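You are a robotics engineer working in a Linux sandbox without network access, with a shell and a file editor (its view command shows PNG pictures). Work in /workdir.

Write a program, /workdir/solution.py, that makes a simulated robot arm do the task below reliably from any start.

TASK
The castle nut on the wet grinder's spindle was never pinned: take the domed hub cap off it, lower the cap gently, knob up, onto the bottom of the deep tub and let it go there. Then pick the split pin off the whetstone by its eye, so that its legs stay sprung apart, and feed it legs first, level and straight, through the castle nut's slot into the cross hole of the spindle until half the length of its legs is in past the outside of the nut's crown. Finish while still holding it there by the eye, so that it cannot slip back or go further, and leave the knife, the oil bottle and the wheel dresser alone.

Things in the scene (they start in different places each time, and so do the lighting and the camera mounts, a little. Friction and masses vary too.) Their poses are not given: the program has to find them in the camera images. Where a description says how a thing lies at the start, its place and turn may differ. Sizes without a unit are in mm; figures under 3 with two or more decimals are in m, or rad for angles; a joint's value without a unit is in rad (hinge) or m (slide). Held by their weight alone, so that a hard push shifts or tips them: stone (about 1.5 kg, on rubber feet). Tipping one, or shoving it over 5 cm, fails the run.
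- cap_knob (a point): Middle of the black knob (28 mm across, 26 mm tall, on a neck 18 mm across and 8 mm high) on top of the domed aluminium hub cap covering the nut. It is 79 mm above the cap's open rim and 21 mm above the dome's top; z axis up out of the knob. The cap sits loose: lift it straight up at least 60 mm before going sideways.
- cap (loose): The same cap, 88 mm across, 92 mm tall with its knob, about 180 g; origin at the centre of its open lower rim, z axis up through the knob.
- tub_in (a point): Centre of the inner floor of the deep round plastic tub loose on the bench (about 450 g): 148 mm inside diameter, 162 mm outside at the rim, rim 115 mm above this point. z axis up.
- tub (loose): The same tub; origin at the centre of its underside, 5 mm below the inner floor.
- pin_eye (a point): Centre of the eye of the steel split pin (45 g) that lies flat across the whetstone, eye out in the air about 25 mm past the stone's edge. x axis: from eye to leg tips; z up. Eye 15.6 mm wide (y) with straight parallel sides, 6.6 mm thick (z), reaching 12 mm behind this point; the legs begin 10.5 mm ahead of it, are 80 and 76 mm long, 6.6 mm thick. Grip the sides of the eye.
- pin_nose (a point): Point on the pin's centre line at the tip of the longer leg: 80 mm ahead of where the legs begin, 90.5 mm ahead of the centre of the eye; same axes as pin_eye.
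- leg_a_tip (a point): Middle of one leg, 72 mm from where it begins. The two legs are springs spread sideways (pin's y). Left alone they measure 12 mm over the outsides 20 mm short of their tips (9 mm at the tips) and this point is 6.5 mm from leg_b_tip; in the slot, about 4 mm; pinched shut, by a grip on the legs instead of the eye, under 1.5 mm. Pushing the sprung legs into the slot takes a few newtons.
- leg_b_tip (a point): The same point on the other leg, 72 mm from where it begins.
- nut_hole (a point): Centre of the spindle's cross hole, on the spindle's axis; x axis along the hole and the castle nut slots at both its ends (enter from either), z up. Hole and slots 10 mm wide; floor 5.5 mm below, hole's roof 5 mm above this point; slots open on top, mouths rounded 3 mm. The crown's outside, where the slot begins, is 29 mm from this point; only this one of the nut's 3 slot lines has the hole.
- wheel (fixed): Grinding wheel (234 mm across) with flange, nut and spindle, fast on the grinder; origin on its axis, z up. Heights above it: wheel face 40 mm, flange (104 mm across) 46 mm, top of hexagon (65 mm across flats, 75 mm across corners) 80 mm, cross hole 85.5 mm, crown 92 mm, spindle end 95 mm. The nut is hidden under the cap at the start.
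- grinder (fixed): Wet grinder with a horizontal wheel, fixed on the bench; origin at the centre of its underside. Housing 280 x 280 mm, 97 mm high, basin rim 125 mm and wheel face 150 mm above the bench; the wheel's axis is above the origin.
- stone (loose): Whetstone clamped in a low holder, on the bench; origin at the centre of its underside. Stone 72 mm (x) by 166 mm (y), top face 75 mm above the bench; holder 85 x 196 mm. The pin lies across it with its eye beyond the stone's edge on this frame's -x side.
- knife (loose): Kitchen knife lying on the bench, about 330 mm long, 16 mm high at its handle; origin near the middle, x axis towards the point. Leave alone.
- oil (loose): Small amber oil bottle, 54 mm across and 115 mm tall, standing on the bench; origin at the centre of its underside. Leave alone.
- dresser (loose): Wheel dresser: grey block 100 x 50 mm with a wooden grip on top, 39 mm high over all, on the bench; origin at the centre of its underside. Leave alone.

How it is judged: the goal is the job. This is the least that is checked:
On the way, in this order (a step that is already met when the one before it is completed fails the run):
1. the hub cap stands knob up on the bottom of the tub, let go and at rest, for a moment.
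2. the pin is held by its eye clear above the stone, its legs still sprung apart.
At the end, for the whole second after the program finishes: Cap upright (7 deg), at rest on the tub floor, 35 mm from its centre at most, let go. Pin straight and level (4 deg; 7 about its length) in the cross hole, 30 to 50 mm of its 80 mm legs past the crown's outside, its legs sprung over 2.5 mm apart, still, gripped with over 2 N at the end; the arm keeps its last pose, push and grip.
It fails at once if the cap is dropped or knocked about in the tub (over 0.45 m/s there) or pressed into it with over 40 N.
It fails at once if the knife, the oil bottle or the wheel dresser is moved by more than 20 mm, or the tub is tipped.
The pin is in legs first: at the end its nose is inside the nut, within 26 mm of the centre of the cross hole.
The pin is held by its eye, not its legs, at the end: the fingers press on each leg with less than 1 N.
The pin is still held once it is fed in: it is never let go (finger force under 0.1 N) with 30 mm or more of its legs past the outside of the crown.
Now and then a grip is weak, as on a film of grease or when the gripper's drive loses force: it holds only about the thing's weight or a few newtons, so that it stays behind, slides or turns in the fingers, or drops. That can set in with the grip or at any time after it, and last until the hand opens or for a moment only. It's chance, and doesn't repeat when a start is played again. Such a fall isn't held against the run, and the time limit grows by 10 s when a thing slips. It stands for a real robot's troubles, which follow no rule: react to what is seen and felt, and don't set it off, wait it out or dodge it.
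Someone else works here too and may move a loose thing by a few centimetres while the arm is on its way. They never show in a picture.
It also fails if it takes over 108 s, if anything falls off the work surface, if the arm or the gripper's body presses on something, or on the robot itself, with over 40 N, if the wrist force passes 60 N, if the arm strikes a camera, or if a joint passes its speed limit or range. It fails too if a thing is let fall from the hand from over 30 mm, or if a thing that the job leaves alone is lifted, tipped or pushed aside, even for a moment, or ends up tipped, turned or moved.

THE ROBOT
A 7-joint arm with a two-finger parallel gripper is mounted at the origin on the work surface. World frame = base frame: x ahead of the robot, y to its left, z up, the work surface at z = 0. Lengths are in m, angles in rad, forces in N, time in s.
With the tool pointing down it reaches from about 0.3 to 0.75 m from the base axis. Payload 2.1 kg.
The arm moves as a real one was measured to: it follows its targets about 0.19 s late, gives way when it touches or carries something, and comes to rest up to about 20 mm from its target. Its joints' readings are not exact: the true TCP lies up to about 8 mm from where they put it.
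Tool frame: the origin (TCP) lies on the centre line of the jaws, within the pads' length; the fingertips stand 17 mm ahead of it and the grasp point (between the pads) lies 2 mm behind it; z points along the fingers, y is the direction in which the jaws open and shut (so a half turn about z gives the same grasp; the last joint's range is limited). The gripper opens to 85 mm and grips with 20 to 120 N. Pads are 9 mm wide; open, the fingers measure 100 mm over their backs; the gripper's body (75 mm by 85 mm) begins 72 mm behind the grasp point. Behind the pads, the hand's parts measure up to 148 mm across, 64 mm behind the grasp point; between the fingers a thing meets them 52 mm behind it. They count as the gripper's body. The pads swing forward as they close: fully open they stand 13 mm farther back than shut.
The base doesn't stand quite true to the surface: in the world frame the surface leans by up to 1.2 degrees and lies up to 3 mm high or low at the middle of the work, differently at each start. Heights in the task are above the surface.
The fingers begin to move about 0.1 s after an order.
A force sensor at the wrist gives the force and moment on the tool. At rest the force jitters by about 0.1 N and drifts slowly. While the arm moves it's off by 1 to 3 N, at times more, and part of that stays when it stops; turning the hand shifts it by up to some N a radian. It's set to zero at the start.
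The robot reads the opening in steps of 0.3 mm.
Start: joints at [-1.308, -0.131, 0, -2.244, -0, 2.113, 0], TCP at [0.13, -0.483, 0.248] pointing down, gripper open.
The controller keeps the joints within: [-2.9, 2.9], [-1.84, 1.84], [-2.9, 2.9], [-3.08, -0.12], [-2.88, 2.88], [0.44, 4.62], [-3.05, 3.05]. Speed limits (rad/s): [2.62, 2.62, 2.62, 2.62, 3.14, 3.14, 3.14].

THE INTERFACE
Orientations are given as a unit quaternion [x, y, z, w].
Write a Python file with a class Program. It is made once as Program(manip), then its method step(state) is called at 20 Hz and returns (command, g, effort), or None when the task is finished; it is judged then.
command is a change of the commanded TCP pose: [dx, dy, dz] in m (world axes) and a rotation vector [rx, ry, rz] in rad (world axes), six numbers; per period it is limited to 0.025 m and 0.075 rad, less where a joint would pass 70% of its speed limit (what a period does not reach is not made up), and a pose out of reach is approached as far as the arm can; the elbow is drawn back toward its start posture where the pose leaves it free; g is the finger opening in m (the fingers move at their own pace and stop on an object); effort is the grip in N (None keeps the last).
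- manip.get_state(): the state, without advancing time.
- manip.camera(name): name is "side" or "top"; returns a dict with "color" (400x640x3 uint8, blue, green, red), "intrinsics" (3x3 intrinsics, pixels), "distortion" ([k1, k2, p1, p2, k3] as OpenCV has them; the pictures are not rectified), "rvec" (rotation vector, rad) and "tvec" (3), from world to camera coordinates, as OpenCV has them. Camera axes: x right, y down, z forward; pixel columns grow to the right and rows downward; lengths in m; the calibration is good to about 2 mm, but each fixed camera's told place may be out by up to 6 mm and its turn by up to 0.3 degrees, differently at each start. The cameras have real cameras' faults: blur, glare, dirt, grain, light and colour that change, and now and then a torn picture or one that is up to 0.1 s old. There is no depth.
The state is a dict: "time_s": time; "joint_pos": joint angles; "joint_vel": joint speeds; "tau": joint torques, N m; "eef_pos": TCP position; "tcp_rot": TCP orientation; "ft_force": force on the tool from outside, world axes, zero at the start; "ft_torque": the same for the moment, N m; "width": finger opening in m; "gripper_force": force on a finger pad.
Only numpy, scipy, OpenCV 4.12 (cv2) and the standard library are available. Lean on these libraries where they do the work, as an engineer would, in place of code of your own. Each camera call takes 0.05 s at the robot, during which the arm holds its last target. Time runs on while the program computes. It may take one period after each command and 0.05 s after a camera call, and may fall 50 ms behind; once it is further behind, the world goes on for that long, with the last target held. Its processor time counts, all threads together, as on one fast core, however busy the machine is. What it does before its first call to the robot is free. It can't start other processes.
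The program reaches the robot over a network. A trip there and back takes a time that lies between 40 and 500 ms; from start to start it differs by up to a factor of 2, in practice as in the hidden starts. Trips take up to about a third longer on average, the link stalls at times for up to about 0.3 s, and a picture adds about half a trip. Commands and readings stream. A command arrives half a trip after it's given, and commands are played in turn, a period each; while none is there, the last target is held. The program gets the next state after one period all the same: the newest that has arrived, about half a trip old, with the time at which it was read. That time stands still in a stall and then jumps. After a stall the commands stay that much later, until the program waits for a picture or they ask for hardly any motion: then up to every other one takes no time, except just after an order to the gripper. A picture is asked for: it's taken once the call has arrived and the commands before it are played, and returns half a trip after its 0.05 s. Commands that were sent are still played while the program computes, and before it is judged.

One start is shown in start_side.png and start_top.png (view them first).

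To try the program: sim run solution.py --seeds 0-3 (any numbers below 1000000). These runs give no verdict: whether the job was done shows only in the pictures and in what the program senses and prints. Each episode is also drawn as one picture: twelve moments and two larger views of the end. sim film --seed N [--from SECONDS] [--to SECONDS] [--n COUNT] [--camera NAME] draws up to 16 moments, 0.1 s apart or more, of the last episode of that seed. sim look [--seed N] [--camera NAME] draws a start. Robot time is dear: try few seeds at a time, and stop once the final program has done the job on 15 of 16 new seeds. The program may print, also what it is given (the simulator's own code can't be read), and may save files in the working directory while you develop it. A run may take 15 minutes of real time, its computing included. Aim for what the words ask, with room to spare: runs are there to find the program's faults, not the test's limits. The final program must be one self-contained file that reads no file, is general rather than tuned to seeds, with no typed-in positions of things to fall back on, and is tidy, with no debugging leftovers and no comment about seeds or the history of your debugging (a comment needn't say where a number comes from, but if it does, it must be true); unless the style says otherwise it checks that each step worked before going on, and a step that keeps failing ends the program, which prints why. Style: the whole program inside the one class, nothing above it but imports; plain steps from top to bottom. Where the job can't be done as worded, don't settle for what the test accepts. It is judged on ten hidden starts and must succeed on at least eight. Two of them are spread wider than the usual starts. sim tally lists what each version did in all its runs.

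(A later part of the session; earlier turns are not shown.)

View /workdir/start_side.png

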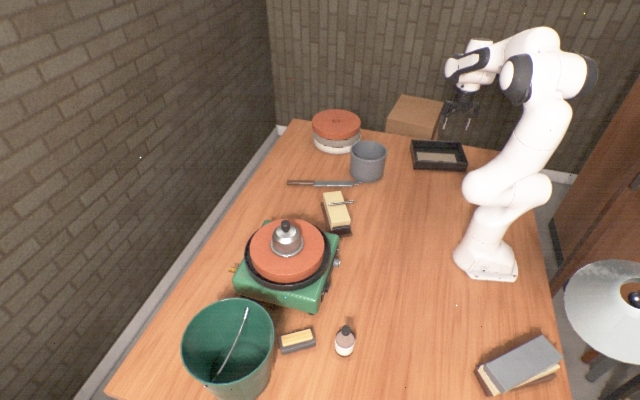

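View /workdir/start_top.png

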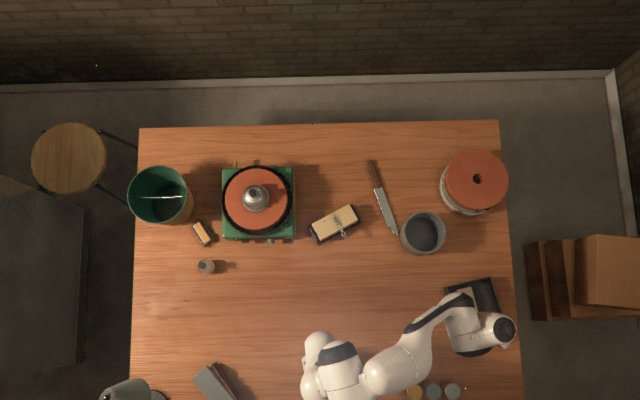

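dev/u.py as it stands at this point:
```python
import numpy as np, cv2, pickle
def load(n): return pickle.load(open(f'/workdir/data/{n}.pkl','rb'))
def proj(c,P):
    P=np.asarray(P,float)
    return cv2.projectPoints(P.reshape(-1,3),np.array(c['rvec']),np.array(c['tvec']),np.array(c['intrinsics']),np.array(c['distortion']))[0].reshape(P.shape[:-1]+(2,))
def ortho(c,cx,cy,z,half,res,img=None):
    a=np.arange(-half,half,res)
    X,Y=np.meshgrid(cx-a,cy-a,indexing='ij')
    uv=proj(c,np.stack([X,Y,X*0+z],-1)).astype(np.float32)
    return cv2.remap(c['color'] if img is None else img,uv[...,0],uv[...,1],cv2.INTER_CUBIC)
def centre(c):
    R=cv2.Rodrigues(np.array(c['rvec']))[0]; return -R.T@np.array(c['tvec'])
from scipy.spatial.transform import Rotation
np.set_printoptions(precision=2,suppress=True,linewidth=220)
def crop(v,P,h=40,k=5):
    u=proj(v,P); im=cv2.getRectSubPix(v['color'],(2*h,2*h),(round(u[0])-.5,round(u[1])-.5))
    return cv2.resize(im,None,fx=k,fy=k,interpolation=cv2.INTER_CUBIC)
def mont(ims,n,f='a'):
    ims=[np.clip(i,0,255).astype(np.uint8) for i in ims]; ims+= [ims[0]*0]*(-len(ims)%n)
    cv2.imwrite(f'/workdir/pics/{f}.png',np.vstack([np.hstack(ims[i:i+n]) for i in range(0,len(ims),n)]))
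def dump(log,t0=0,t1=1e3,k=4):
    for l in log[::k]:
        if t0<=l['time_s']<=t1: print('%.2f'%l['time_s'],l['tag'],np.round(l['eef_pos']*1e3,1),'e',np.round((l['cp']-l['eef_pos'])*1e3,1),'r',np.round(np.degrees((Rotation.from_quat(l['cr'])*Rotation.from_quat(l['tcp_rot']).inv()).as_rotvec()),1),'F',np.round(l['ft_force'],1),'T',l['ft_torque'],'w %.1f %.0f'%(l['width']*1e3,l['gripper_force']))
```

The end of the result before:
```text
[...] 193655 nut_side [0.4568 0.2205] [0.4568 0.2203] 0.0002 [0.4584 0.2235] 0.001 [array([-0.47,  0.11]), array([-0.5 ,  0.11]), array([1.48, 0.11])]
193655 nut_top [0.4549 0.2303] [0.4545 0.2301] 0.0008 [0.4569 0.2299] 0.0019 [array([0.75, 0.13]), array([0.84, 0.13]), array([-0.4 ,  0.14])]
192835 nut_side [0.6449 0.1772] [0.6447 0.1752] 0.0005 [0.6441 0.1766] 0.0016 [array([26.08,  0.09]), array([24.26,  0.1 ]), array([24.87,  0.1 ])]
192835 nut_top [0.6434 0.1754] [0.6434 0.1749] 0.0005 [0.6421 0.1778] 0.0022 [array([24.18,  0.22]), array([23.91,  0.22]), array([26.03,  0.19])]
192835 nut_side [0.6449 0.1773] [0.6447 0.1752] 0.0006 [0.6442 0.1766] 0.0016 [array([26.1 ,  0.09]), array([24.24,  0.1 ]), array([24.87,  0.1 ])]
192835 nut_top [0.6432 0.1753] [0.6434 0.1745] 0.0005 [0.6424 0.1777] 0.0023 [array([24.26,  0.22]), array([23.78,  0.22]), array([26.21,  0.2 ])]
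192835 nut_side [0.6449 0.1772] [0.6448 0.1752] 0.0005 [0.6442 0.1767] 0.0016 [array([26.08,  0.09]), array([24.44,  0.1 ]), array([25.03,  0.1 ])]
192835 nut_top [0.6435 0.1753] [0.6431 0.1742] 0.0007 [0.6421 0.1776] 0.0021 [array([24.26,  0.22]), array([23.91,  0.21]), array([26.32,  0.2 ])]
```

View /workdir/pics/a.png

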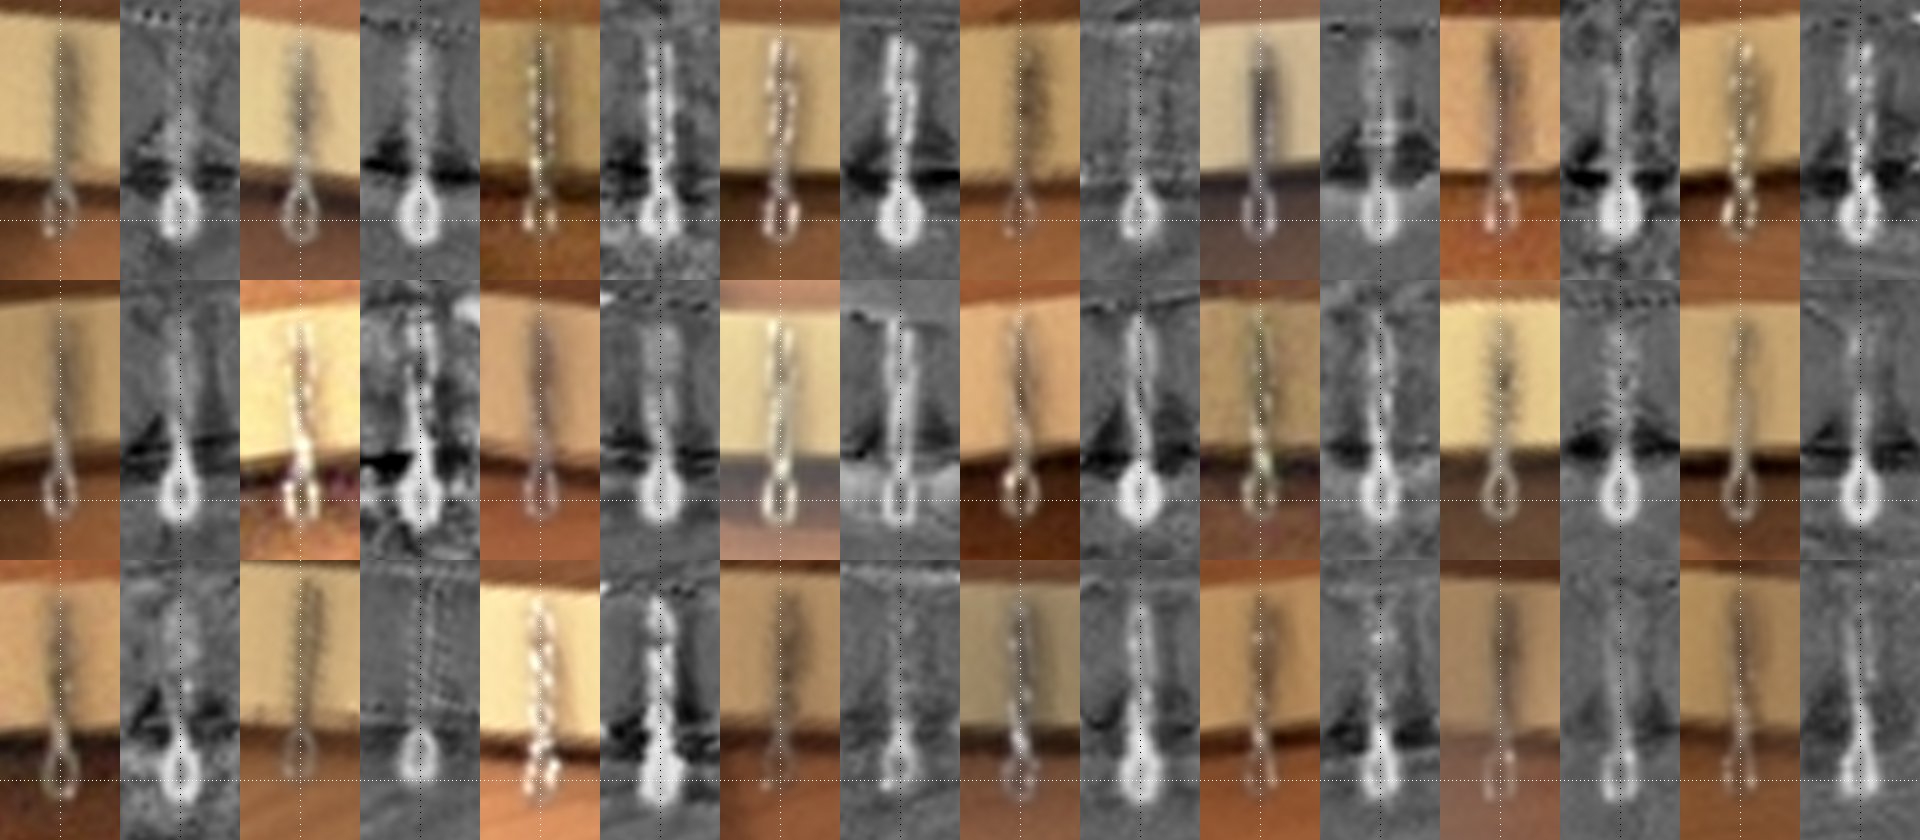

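```bash
cd /workdir; cat > dev/e2b.py <<'E'
class Program(Base):
    NAME='e2'
    def step(s,st):
        o=Base.step(s,st)
        if o is None: return o
        s.k+=1; a=[1,1,-1,-1][s.k%4]; b=[1,-1,-1,1][s.k%4]
        d=s.amp*np.array([.001*a,.001*a,.001*b,.003*b,.003*b,.003*a]); o=(o[0]+d-s.d,)+o[1:]; s.d=d
        return o
    k=0; amp=0; d=np.zeros(6)
    def run(s):
        v=s.look('top','start')
        so=s.fit_stone(v,s.search(v,.075,s.p_stone,np.radians(np.arange(-90,90,10)))[1],.075)[0]
        p,sc=s.pin_on_stone(v,so)
        R=Rotation.from_euler('xyz',[np.pi,-np.radians(25),p[2]]); u=np.r_[np.cos(p[2]),np.sin(p[2]),0]
        s.g=.05
        s.tag='go'; yield from s.move(np.r_[p[:2],.25],R); yield from s.move(np.r_[p[:2],.125],R,v=.15); s.tag='wait'; yield from s.wait(1.5)
        s.look('top','h'); s.look('side','h')
        for amp in (0,2,4,7):
            s.amp=amp; s.tag='a%d'%amp
            yield from s.wait(1.5)
            s.p=s.p+[0,.003,.003]; yield from s.wait(1.5)
            s.p=s.p-[0,.003,.003]; yield from s.wait(1.5)
            for sg in (-1,1):
                for i in range(25): s.p=s.p+sg*.001*u; yield
                yield from s.wait(.8)
E
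cat dev/vis.py dev/base.py dev/e2b.py > dev/e2.py; sim run dev/e2.py --seeds 1; cat >> dev/u.py <<'E'
def plot(t,series,f='b',W=1800,H=230,tags=None):
    rows=[]
    t=np.array(t); X=((t-t[0])/(t[-1]-t[0])*(W-60)+50).astype(int)
    for name,ys in series:
        ys=np.array(ys).reshape(len(t),-1); im=np.full((H,W,3),255,np.uint8); lo,hi=ys.min(),ys.max()+1e-9
        Y=lambda y:(H-12-(y-lo)/(hi-lo)*(H-24))
        st=10**np.floor(np.log10((hi-lo)/2)); st*= 5 if (hi-lo)/st>15 else 2 if (hi-lo)/st>8 else 1
        for g in np.arange(np.ceil(lo/st)*st,hi,st): cv2.line(im,(50,int(Y(g))),(W,int(Y(g))),(220,220,220)); cv2.putText(im,'%.4g'%round(g,6),(0,int(Y(g))+4),0,.4,(0,0,0))
        for g in np.arange(np.ceil(t[0]),t[-1],1 if t[-1]-t[0]<50 else 5): x=int((g-t[0])/(t[-1]-t[0])*(W-60)+50); cv2.line(im,(x,0),(x,H),(225,225,225)); cv2.putText(im,'%d'%g,(x,H-2),0,.4,(0,0,0))
        for j,c in zip(range(ys.shape[1]),[(0,0,220),(0,150,0),(220,0,0),(0,0,0)]): cv2.polylines(im,[np.c_[X,Y(ys[:,j])].astype(np.int32)],False,c,1,cv2.LINE_AA)
        cv2.putText(im,name,(60,14),0,.5,(0,0,0)); rows.append(im)
    cv2.imwrite(f'/workdir/pics/{f}.png',np.vstack(rows))
E
cat > dev/v6.py <<'E'
from u import *
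log,pics=load('e2_193655')
mont([crop(v,st['eef_pos'],50,7) for t,v,st in pics[1:]],2)
L=[l for l in log if l['tag'][0]=='a']; g=lambda k:np.array([l[k] for l in L]); print(L[0]['joint_pos'],[(a['time_s'],a['tag']) for a,b in zip(L[1:],L) if a['tag']!=b['tag']])
plot(g('time_s'),[(n,np.c_[g('eef_pos')[:,i],g('cp')[:,i]]*1e3) for i,n in enumerate('xyz')]+[('rot',np.degrees((Rotation.from_quat(g('cr'))*Rotation.from_quat(g('tcp_rot')).inv()).as_rotvec())),('F',g('ft_force')),('T',g('ft_torque'))])
E
python3 dev/v6.py
```

View /workdir/pics/a.png

View /workdir/pics/b.png

```text
seed 1: ran (40.97 s, 0.28 s of it while the program computed)
  peaks (forces smoothed over 0.04 s; joint_speed as a share of its limit): {'wrist_N': 1.75, 'joint_speed': 0.35}
  printed:
    193655
seed 1 drawn, picture: /workdir/pics/film_8_1.png
1 run
[-0.88  0.07  0.   -2.48  0.8   2.82 -1.26] [(13.425, 'a2'), (22.025, 'a4'), (30.65, 'a7')]
```

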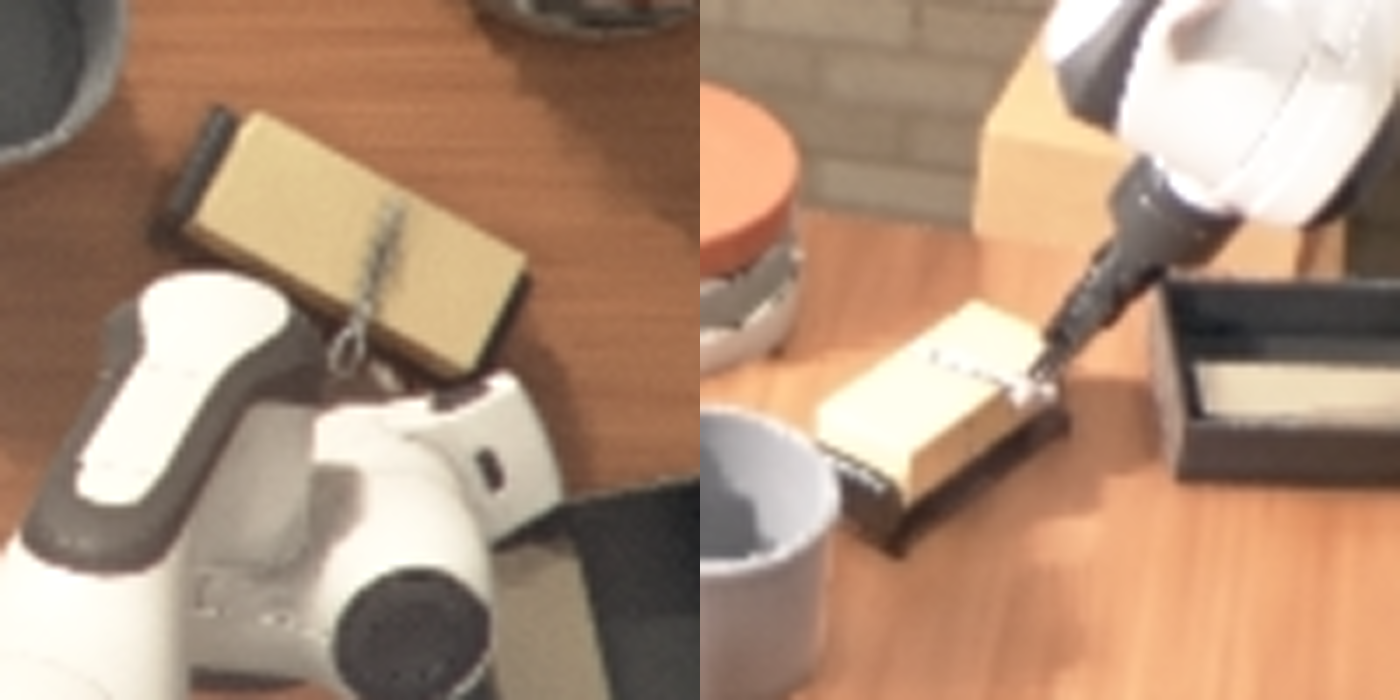

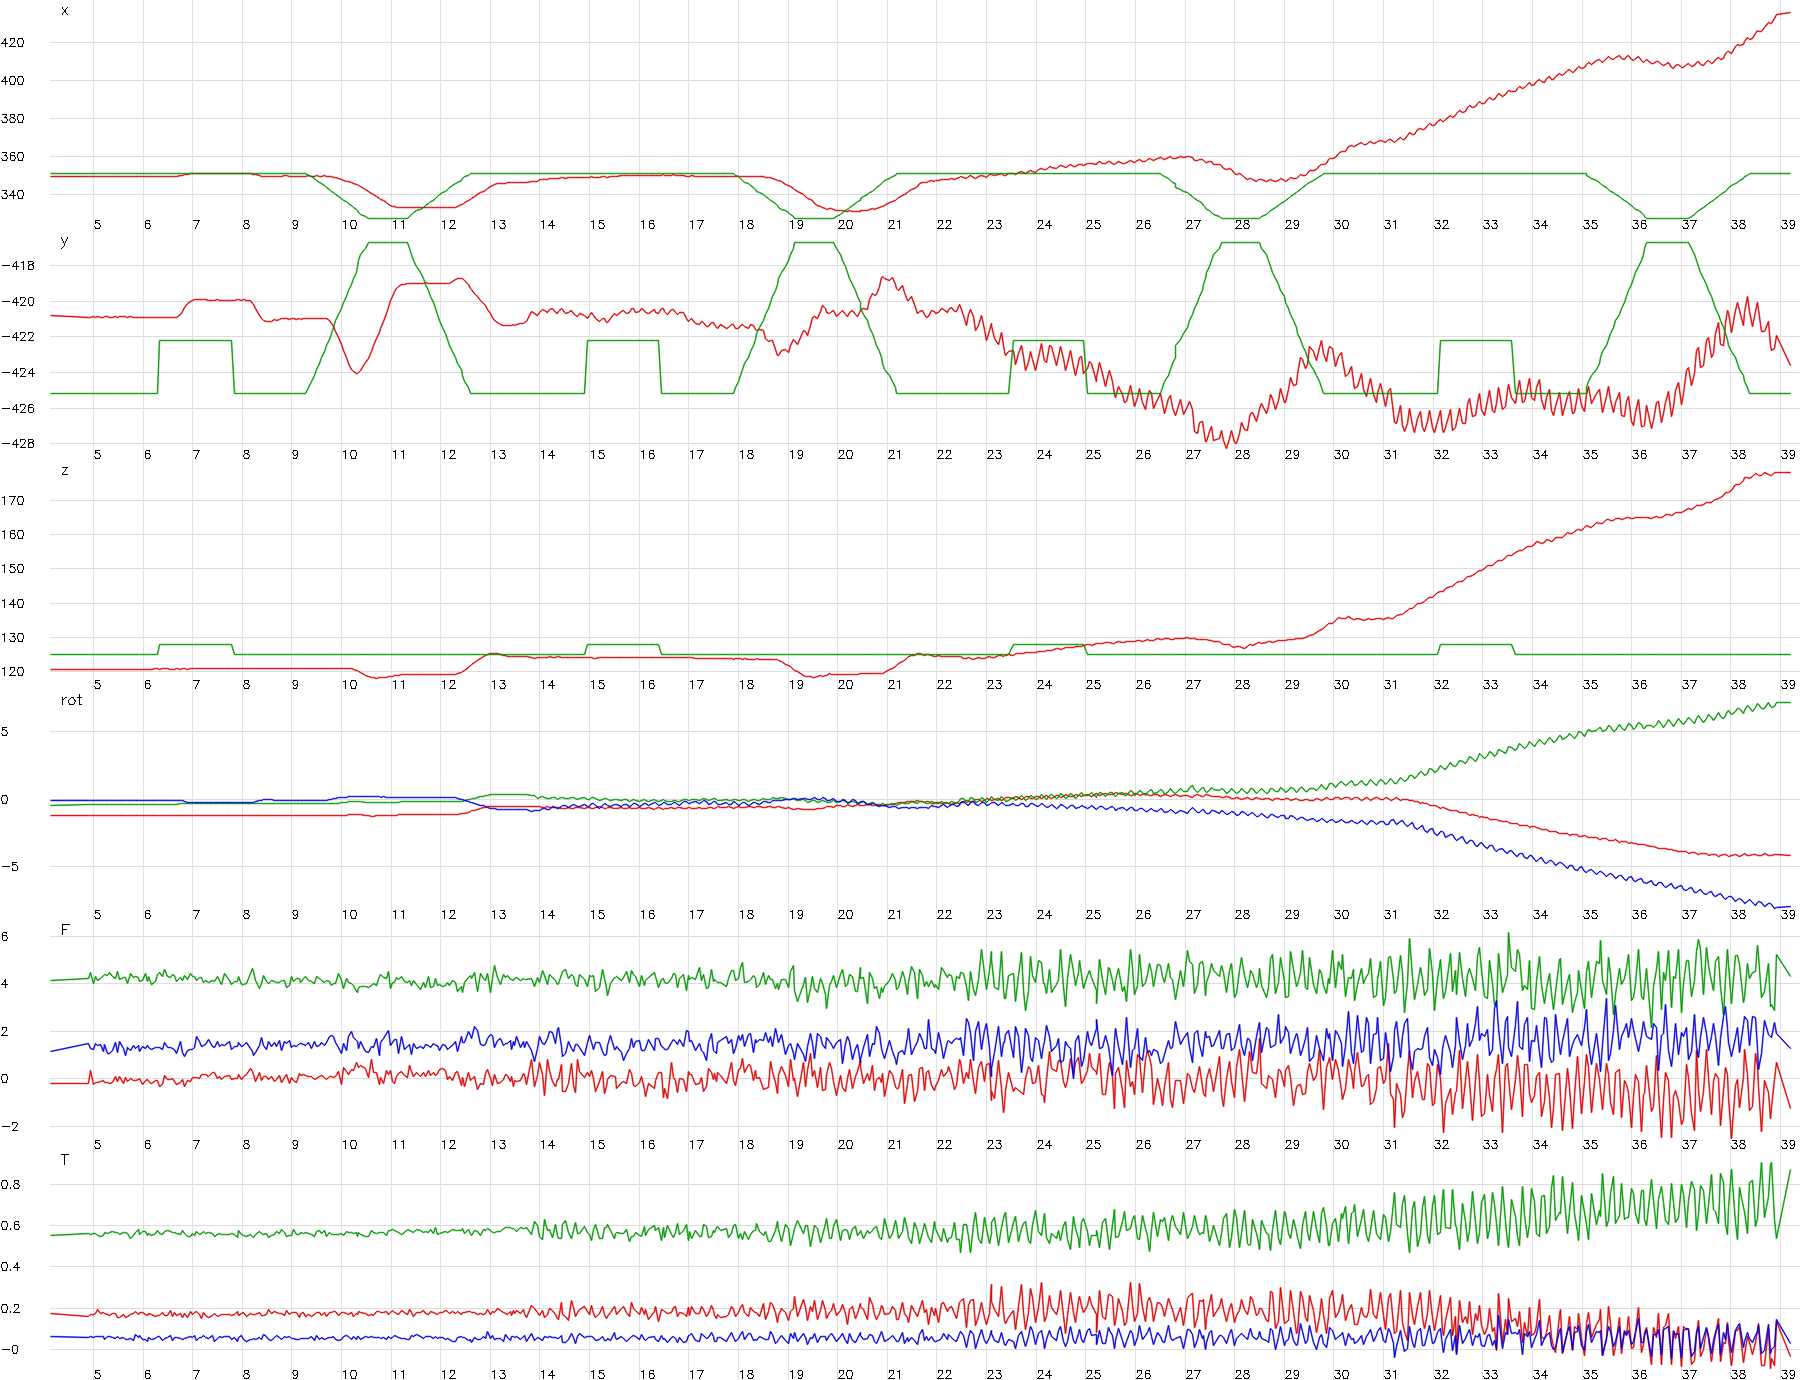

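```bash
cd /workdir; cat >> dev/u.py <<'E'
def fk(q):
    T=np.eye(4); O=[];Z=[]
    for qi,a,d,al in zip(q,[0,0,0,.0825,-.0825,0,.088],[.333,0,.316,0,.384,0,0],np.pi/2*np.array([0,-1,1,1,-1,1,1])):
        c,s,ca,sa=np.cos(qi),np.sin(qi),np.cos(al),np.sin(al)
        T=T@np.array([[c,-s,0,a],[s*ca,c*ca,-sa,-sa*d],[s*sa,c*sa,ca,ca*d],[0,0,0,1]]); O.append(T[:3,3]); Z.append(T[:3,2])
    return T,np.array(O),np.array(Z)
def jac(q,p):
    T,O,Z=fk(q); return np.r_[np.cross(Z,p-O).T,Z.T]
E
cat > dev/v7.py <<'E'
from u import *
import sys
for name,t0,t1,f in (('e2_193655',4,22,'a'),('e1_192835',4.3,33,'b')):
    log,pics=load(name)
    for l in log[::150]:
        T=fk(l['joint_pos'])[0]; print(1e3*T[:3,:3].T@(l['eef_pos']-T[:3,3]))
    L=[l for l in log if t0<l['time_s']<t1]; g=lambda k:np.array([l[k] for l in L])
    qc=[]
    for l in L:
        e=np.r_[l['cp']-l['eef_pos'],(Rotation.from_quat(l['cr'])*Rotation.from_quat(l['tcp_rot']).inv()).as_rotvec()]
        qc.append(l['joint_pos']+np.linalg.solve(np.r_[jac(l['joint_pos'],l['eef_pos']),[np.eye(7)[2]]],np.r_[e,-l['joint_pos'][2]]))
    qc=np.array(qc); q=g('joint_pos')
    if f=='a': plot(g('time_s'),[(f'q{i+1}',(np.c_[q[:,i],qc[:,i]]-q[0,i])*1e3) for i in range(7)],f,H=190)
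    else: plot(g('time_s'),[(f'q{i+1} err(red) vel(green)',np.clip(np.c_[np.roll(qc[:,i],8)-q[:,i],g('joint_vel')[:,i]]*1e3,-30,30)) for i in range(7)],f,H=190)
E
python3 dev/v7.py
```

View /workdir/pics/a.png

View /workdir/pics/b.png

```text
[  0.    -0.   281.43]
[  0.    -0.   281.43]
[  0.    -0.   281.43]
[  0.    -0.   281.43]
[  0.    -0.   281.43]
[  0.    -0.   281.43]
[ -0.    -0.   281.43]
[ -0.    -0.   281.43]
[ -0.    -0.   281.43]
[  0.    -0.   281.43]
```

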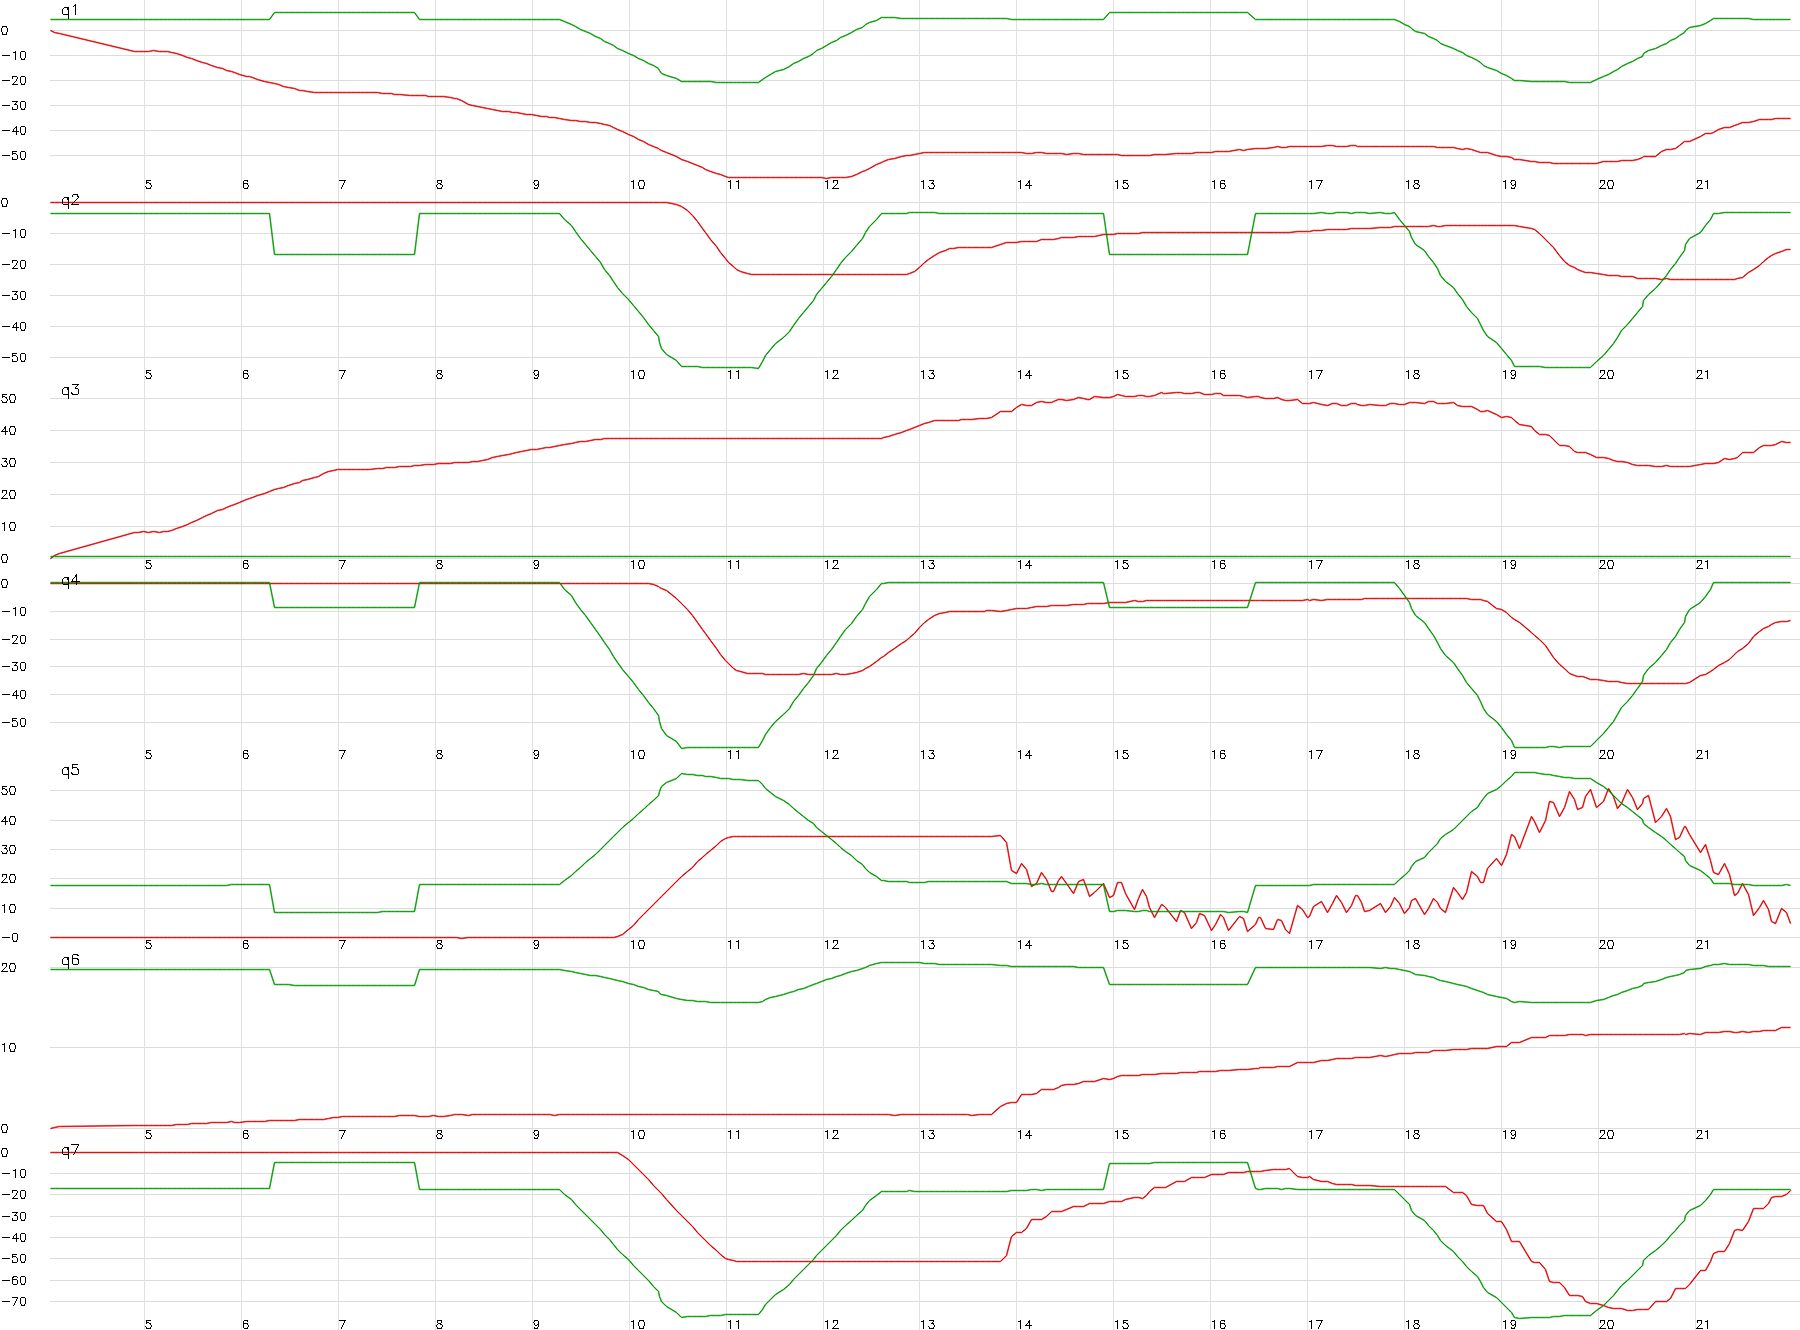

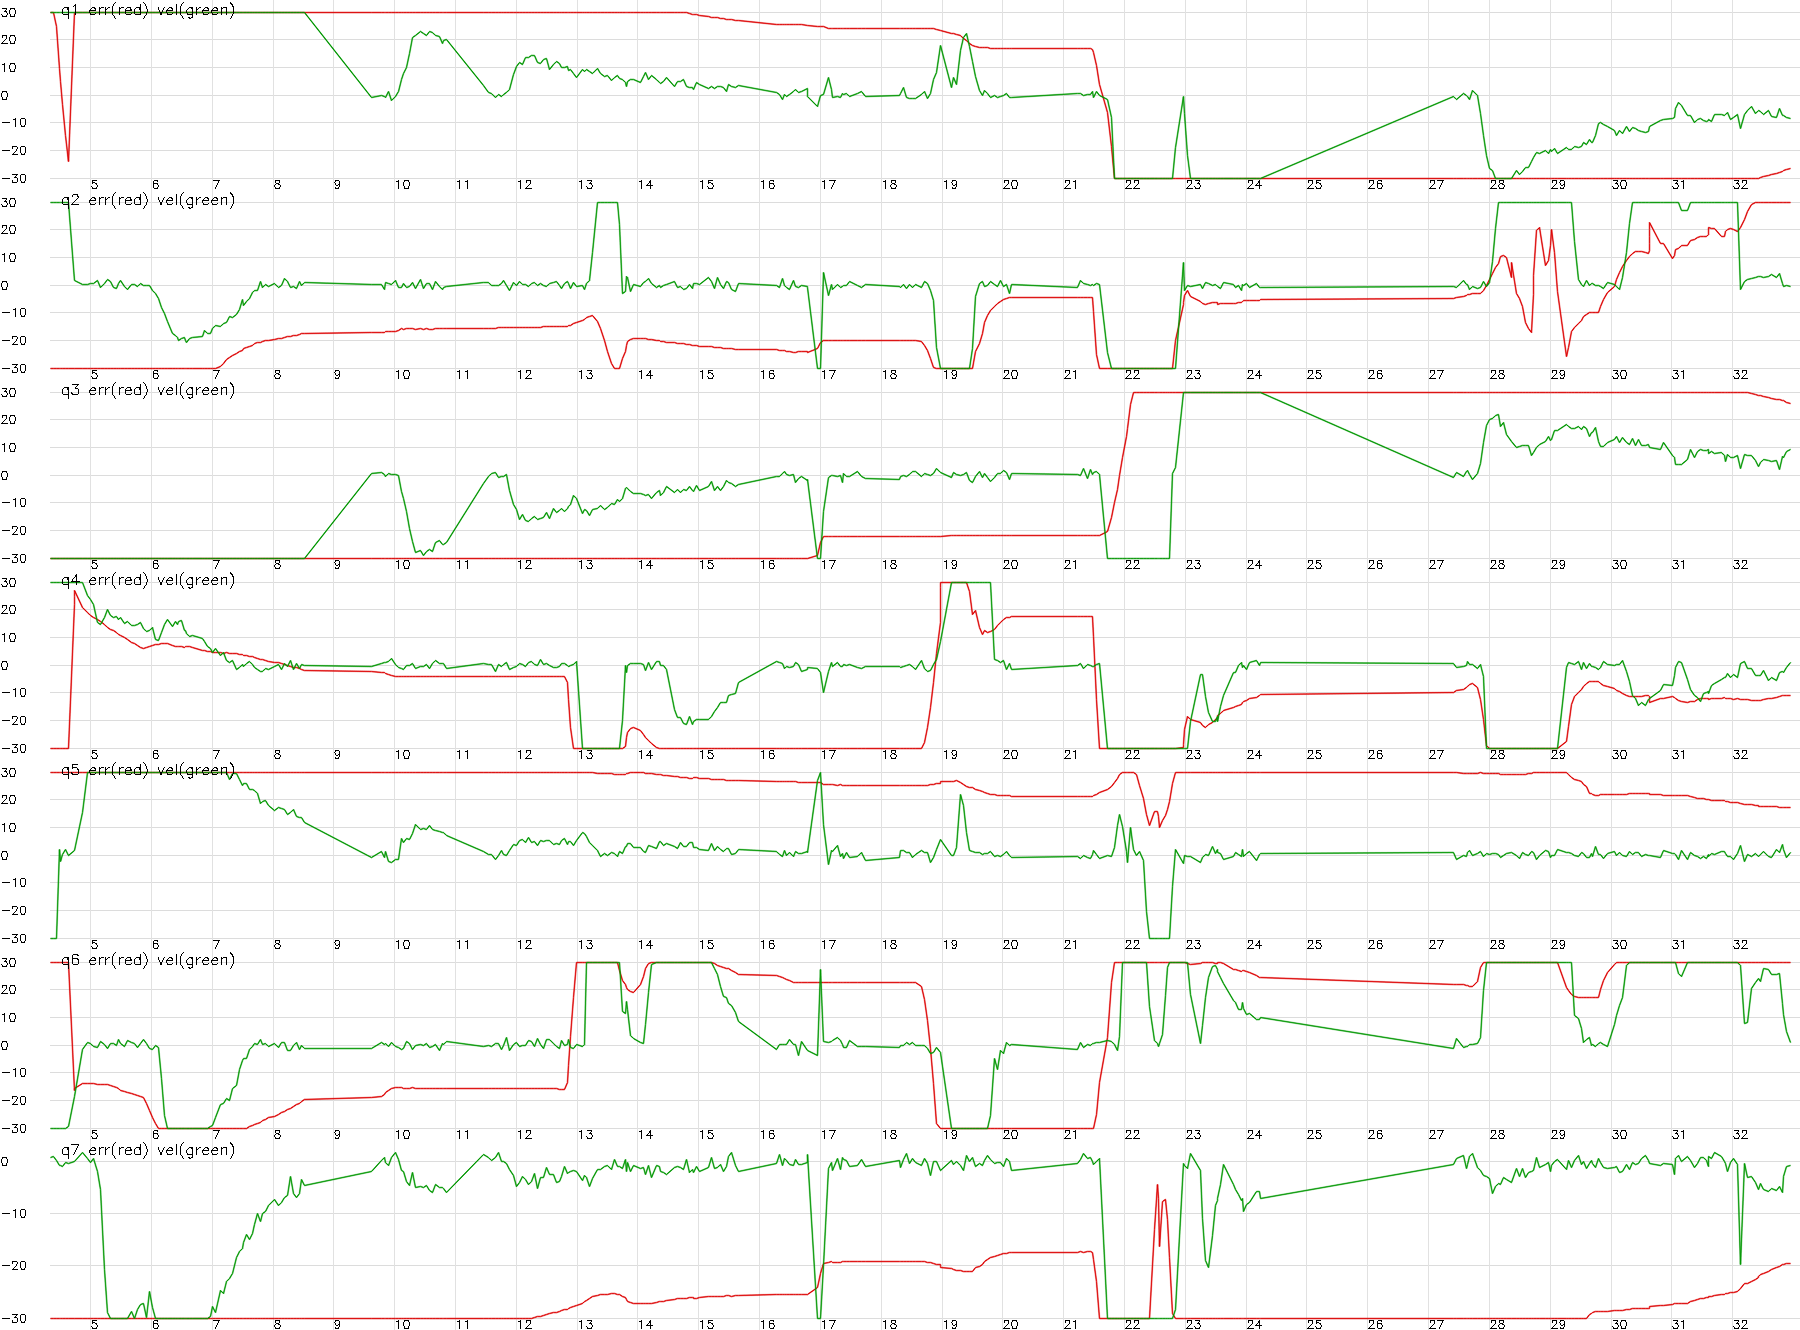

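```bash
cd /workdir; cat > dev/ident.py <<'E'
from u import *
Q0=np.array([-1.308,-0.131,0,-2.244,0,2.113,0])
def pose(q):
    T,O,Z=fk(q); p=T[:3,3]+.28143*T[:3,2]; return p,Rotation.from_matrix(T[:3,:3]),np.r_[np.cross(Z,p-O).T,Z.T]
def ik(q,p,r,kn):
    for it in range(4):
        a,b,J=pose(q); Jp=np.linalg.pinv(J)
        q=q+Jp@np.r_[p-a,(r*b.inv()).as_rotvec()]+(np.eye(7)-Jp@J)@(Q0-q)*kn*(it==0)
    return q
def frames(q):
    T=np.eye(4); out=[]
    for qi,a,d,al in zip(q,[0,0,0,.0825,-.0825,0,.088],[.333,0,.316,0,.384,0,0],np.pi/2*np.array([0,-1,1,1,-1,1,1])):
        c,s,ca,sa=np.cos(qi),np.sin(qi),np.cos(al),np.sin(al)
        T=T@np.array([[c,-s,0,a],[s*ca,c*ca,-sa,-sa*d],[s*sa,c*sa,ca,ca*d],[0,0,0,1]]); out.append(T)
    return out
MS=[4.97,.647,3.23,3.59,1.226,1.667,1.7]; CS=[(0,0,-.05),(0,-.029,0),(.0275,.039,-.0665),(-.053,.104,.027),(-.012,.041,-.038),(.06,-.014,-.01),(0,0,.12)]
def dyn(q):
    F=frames(q); O=np.array([f[:3,3] for f in F]); Z=np.array([f[:3,2] for f in F]); M=np.eye(7)*.12; g=np.zeros(7)
    for i in range(7):
        c=F[i][:3,:3]@CS[i]+O[i]; J=np.cross(Z,c-O).T; J[:,i+1:]=0; W=Z.T.copy(); W[:,i+1:]=0
        M+=MS[i]*J.T@J+.01*W.T@W; g+=MS[i]*9.81*J[2]
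    return M,g
if __name__=='__main__':
  for name,t0,t1,f in (('e2_193655',4,22,'a'),('e1_192835',0,36,'b')):
    log,pics=load(name)
    L=[l for l in log if t0<l['time_s']<t1]; g=lambda k:np.array([l[k] for l in L])
    print(g('joint_pos')[::40])
    tau=g('tau')-[dyn(l['joint_pos'])[1] for l in L]; pred=[]
    lag=5 if f=='a' else 8
    for i,l in enumerate(L):
        c=L[max(i-lag,0)]; J=jac(l['joint_pos'],l['eef_pos'])
        e=np.r_[c['cp']-l['eef_pos'],(Rotation.from_quat(c['cr'])*Rotation.from_quat(l['tcp_rot']).inv()).as_rotvec()]
        K=J.T@np.diag([400]*3+[15]*3)@J+np.diag([40,30,50,25,35,25,10]); D=J.T@np.diag([37]*3+[2]*3)@J+np.diag([4,6,5,5,3,2,1])
        pred.append(K@np.linalg.pinv(J)@e-D@l['joint_vel'])
    pred=np.array(pred)
    plot(g('time_s'),[(f'q{i+1}',np.clip(np.c_[tau[:,i]-np.median(tau[:,i]-pred[:,i]),pred[:,i],np.tanh(g('joint_vel')[:,i]*50)*.5],-3,3)) for i in range(7)],f,H=190)
E
python3 dev/ident.py
```

View /workdir/pics/a.png

```text
[[-0.88  0.07 -0.   -2.48  0.8   2.82 -1.26]
 [-0.91  0.07  0.02 -2.48  0.8   2.82 -1.26]
 [-0.92  0.07  0.03 -2.48  0.8   2.82 -1.26]
 [-0.94  0.06  0.04 -2.5   0.82  2.82 -1.3 ]
 [-0.93  0.05  0.04 -2.51  0.83  2.82 -1.32]
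 [-0.93  0.06  0.05 -2.49  0.81  2.83 -1.29]
 [-0.93  0.06  0.05 -2.49  0.8   2.83 -1.27]
 [-0.93  0.07  0.05 -2.49  0.82  2.83 -1.29]
 [-0.93  0.05  0.03 -2.52  0.84  2.83 -1.33]]
[[-1.31 -0.13 -0.   -2.24 -0.    2.11 -0.  ]
 [-0.99 -0.47  0.25 -2.35  0.12  1.89  0.04]
 [-0.11  0.38  0.46 -1.48 -0.18  1.83  0.37]
 [ 0.09  0.37  0.21 -1.45 -0.08  1.81  0.31]
 [ 0.19  0.36  0.1  -1.45 -0.04  1.79  0.29]
 [ 0.22  0.36  0.06 -1.45 -0.02  1.79  0.28]
 [ 0.23  0.38  0.04 -1.57 -0.02  1.95  0.28]
 [ 0.24  0.38  0.02 -1.59 -0.01  1.98  0.27]
 [ 0.25  0.33  0.02 -1.46 -0.01  1.83  0.27]
 [ 0.03 -0.36 -0.18 -2.24 -0.04  1.86 -0.11]
 [-0.07 -0.41 -0.08 -2.31 -0.04  1.9  -0.13]
 [-0.12 -0.12 -0.05 -2.62 -0.04  2.5  -0.14]
 [-0.14 -0.05 -0.03 -2.63 -0.04  2.6  -0.14]
 [-0.15 -0.01 -0.02 -2.64 -0.04  2.65 -0.14]]
```

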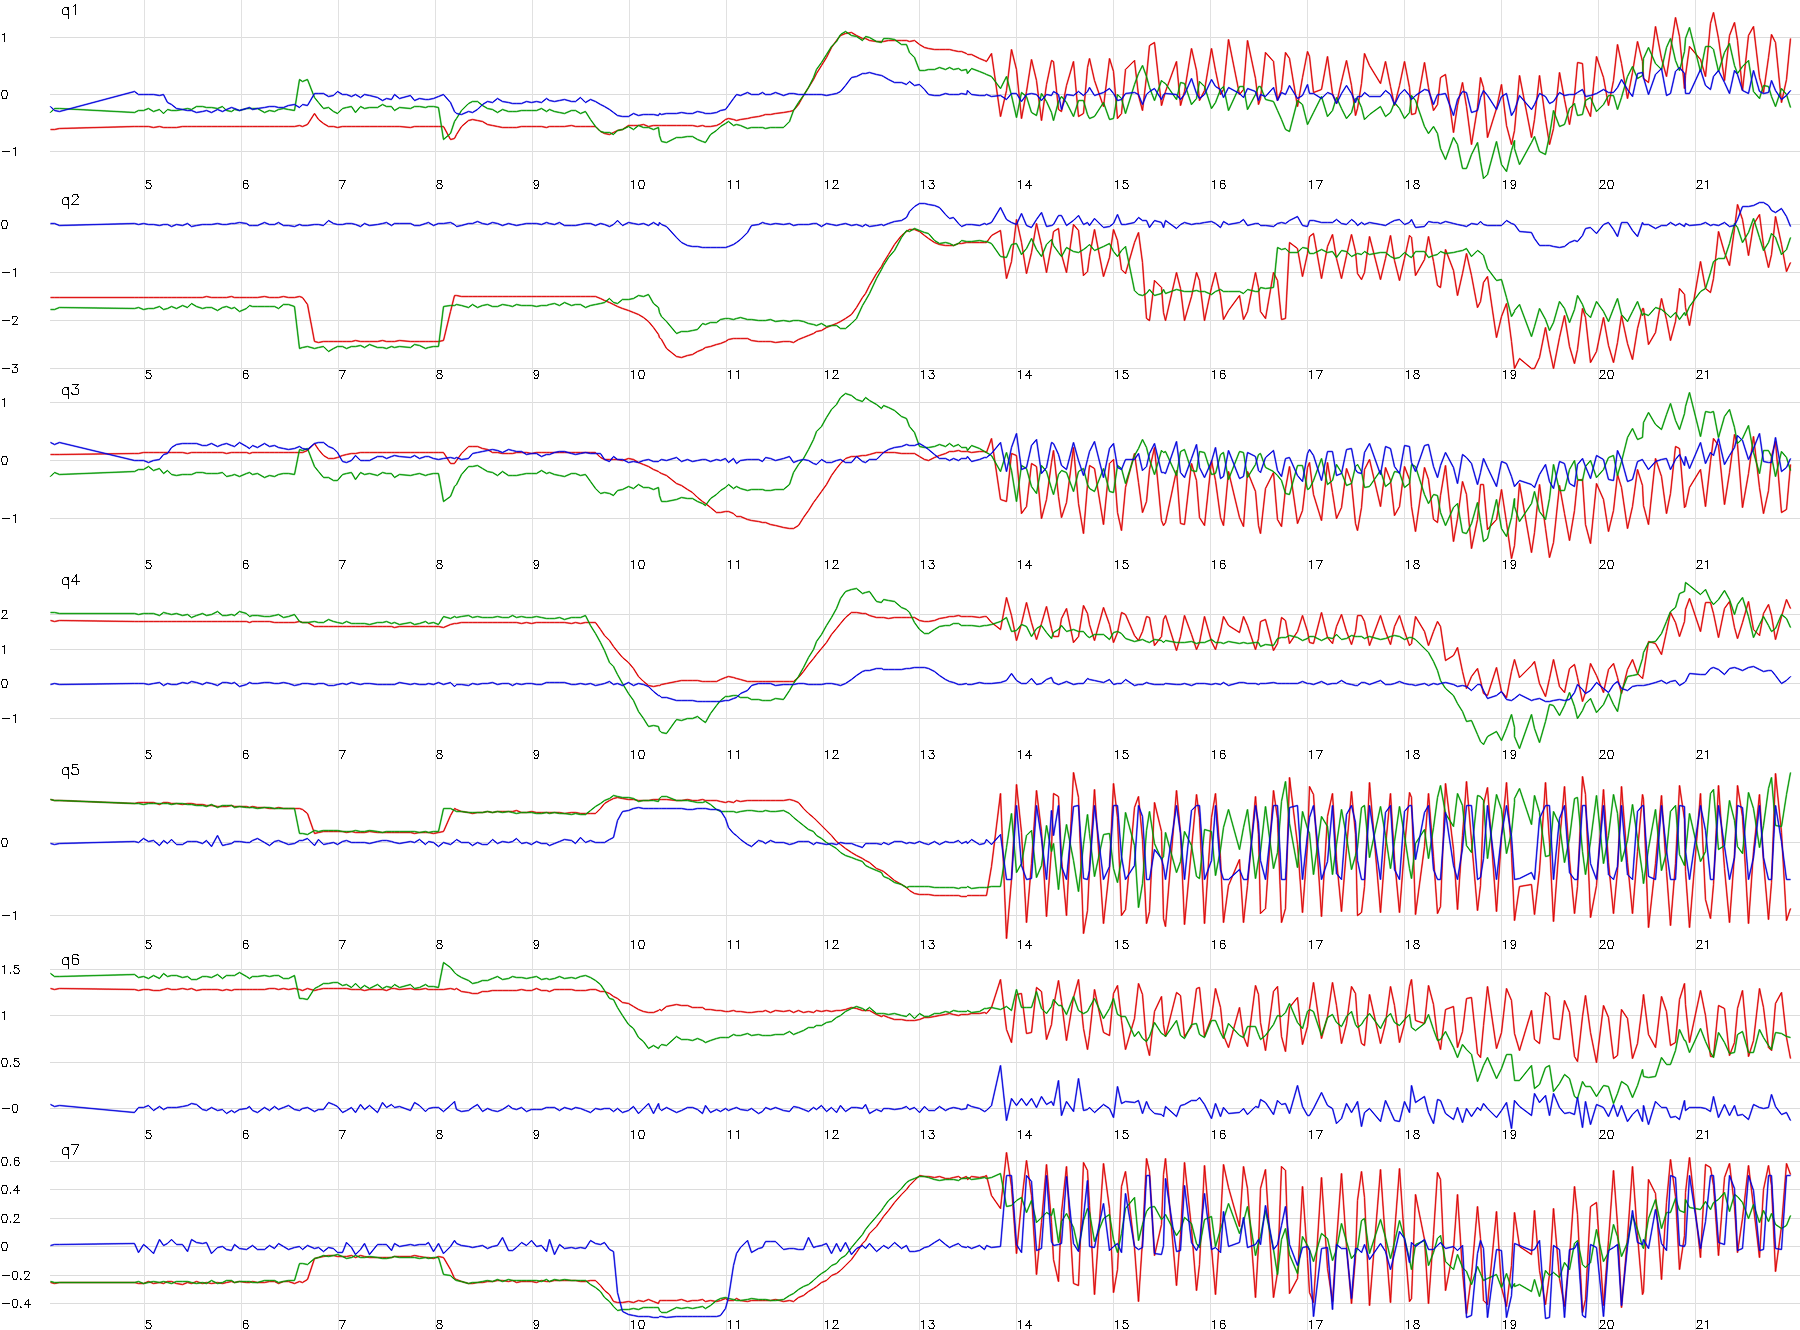

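```bash
cd /workdir; cat > dev/model.py <<'E'
from ident import *
from multiprocessing import Pool
FR=np.array([.75,1.2,.6,.95,.7,.45,.45])
def stiff(J): return J.T@np.diag([400]*3+[15]*3)@J+np.diag([40,30,50,25,35,25,10])
def sim(a):
    comp,e0,ki,seed=a; rng=np.random.default_rng(seed)
    yaw=rng.uniform(-1,1); R=Rotation.from_euler('xyz',[np.pi,-.3,yaw]); P=np.array([rng.uniform(.4,.55),.15,.22]); u=np.r_[np.cos(yaw),np.sin(yaw),0]; v=np.r_[-u[1],u[0],0]
    q=np.array([.3,0,0,-2.2,0,2.4,0.])
    for i in range(5): q=ik(q,P,R,0)
    qd=q.copy(); w=np.zeros(7); fr=FR*rng.uniform(.8,1.2,7); b=rng.normal(0,.5,7)*FR; M=dyn(q)[0]; lag=rng.integers(4,8)
    hist=[q]*lag; bias=np.zeros(6); refs=[P]*12; out=[]; ref=P.copy(); s=np.zeros(7)
    for k in range(150):
        if k<15: ref=ref-[0,0,.002]-u*.002
        if 80<=k<140: ref=ref+u*.0007
        refs.append(ref); p,r,J=pose(hist[-lag]); er=(R*r.inv()).as_rotvec()
        bias+=ki*np.r_[refs[-10]-p,er]
        s+=.5*(np.tanh(np.linalg.pinv(J)@np.r_[ref-p,er]/e0)-s)
        off=bias+J@np.linalg.solve(stiff(J),comp*FR*s)
        qd=ik(qd,ref+off[:3],Rotation.from_rotvec(off[3:])*R,0)
        J=pose(q)[2]; K=stiff(J); D=J.T@np.diag([37]*3+[2]*3)@J+np.diag([4,6,5,5,3,2,1]); dt=.01; A=M/dt+D
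        for i in range(5):
            rhs=M@w/dt+K@(qd-q)+b
            for it in range(12):
                for j in range(7):
                    t=rhs[j]-A[j]@w+A[j,j]*w[j]; w[j]=np.sign(t)*max(abs(t)-fr[j],0)/A[j,j]
            q=q+w*dt
        hist.append(q); p,r,J=pose(q); e=p+(r*R.inv()).apply(u*.09)-u*.09-P; out.append([e@v*1e3,e[2]*1e3,np.degrees((r*R.inv()).magnitude())])
    o=np.abs(out); return np.r_[o[40],o[55],o[79],o[80:105].max(0),o[105:140].max(0)]
with Pool(4) as pl:
  for c in [(0,.002,.05),(.6,.002,.05),(.8,.002,.03),(.8,.002,.05),(.8,.005,.03),(.8,.001,.03),(1,.003,.03),(1,.006,.03),(.6,.001,.03)]:
    print(c,np.sqrt(np.mean(np.square(pl.map(sim,[c+(s,) for s in range(12)])),0)))
E
OMP_NUM_THREADS=1 python3 dev/model.py
```

```text
(0, 0.002, 0.05) [ 0.73 30.02  0.23  0.49 30.16  0.14  0.26 30.1   0.11  2.03 30.08  1.03  2.93 29.87  1.25]
(0.6, 0.002, 0.05) [ 0.4  29.1   0.19  0.36 29.57  0.18  0.23 29.81  0.13  1.64 30.23  0.57  1.46 30.08  0.52]
(0.8, 0.002, 0.03) [ 0.71 29.2   0.27  0.59 29.47  0.2   0.48 29.77  0.16  1.35 29.96  0.38  0.94 29.88  0.31]
(0.8, 0.002, 0.05) [ 0.6  29.13  0.17  0.44 29.53  0.14  0.43 29.83  0.09  1.38 30.17  0.36  0.99 30.11  0.31]
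(0.8, 0.005, 0.03) [ 0.6  29.28  0.29  0.46 29.51  0.24  0.36 29.76  0.21  1.33 30.13  0.39  0.87 29.9   0.34]
(0.8, 0.001, 0.03) [ 0.77 29.16  0.27  0.63 29.48  0.2   0.47 29.72  0.14  1.38 29.89  0.36  0.89 29.88  0.3 ]
(1, 0.003, 0.03) [ 0.87 29.18  0.25  0.67 29.43  0.21  0.5  29.69  0.16  1.22 30.39  0.28  0.78 30.15  0.19]
(1, 0.006, 0.03) [ 0.77 29.32  0.3   0.63 29.43  0.27  0.4  29.66  0.21  1.41 30.51  0.32  1.01 30.14  0.26]
(0.6, 0.001, 0.03) [ 0.53 29.25  0.29  0.39 29.44  0.22  0.33 29.68  0.19  1.71 29.86  0.56  1.43 29.73  0.54]
```

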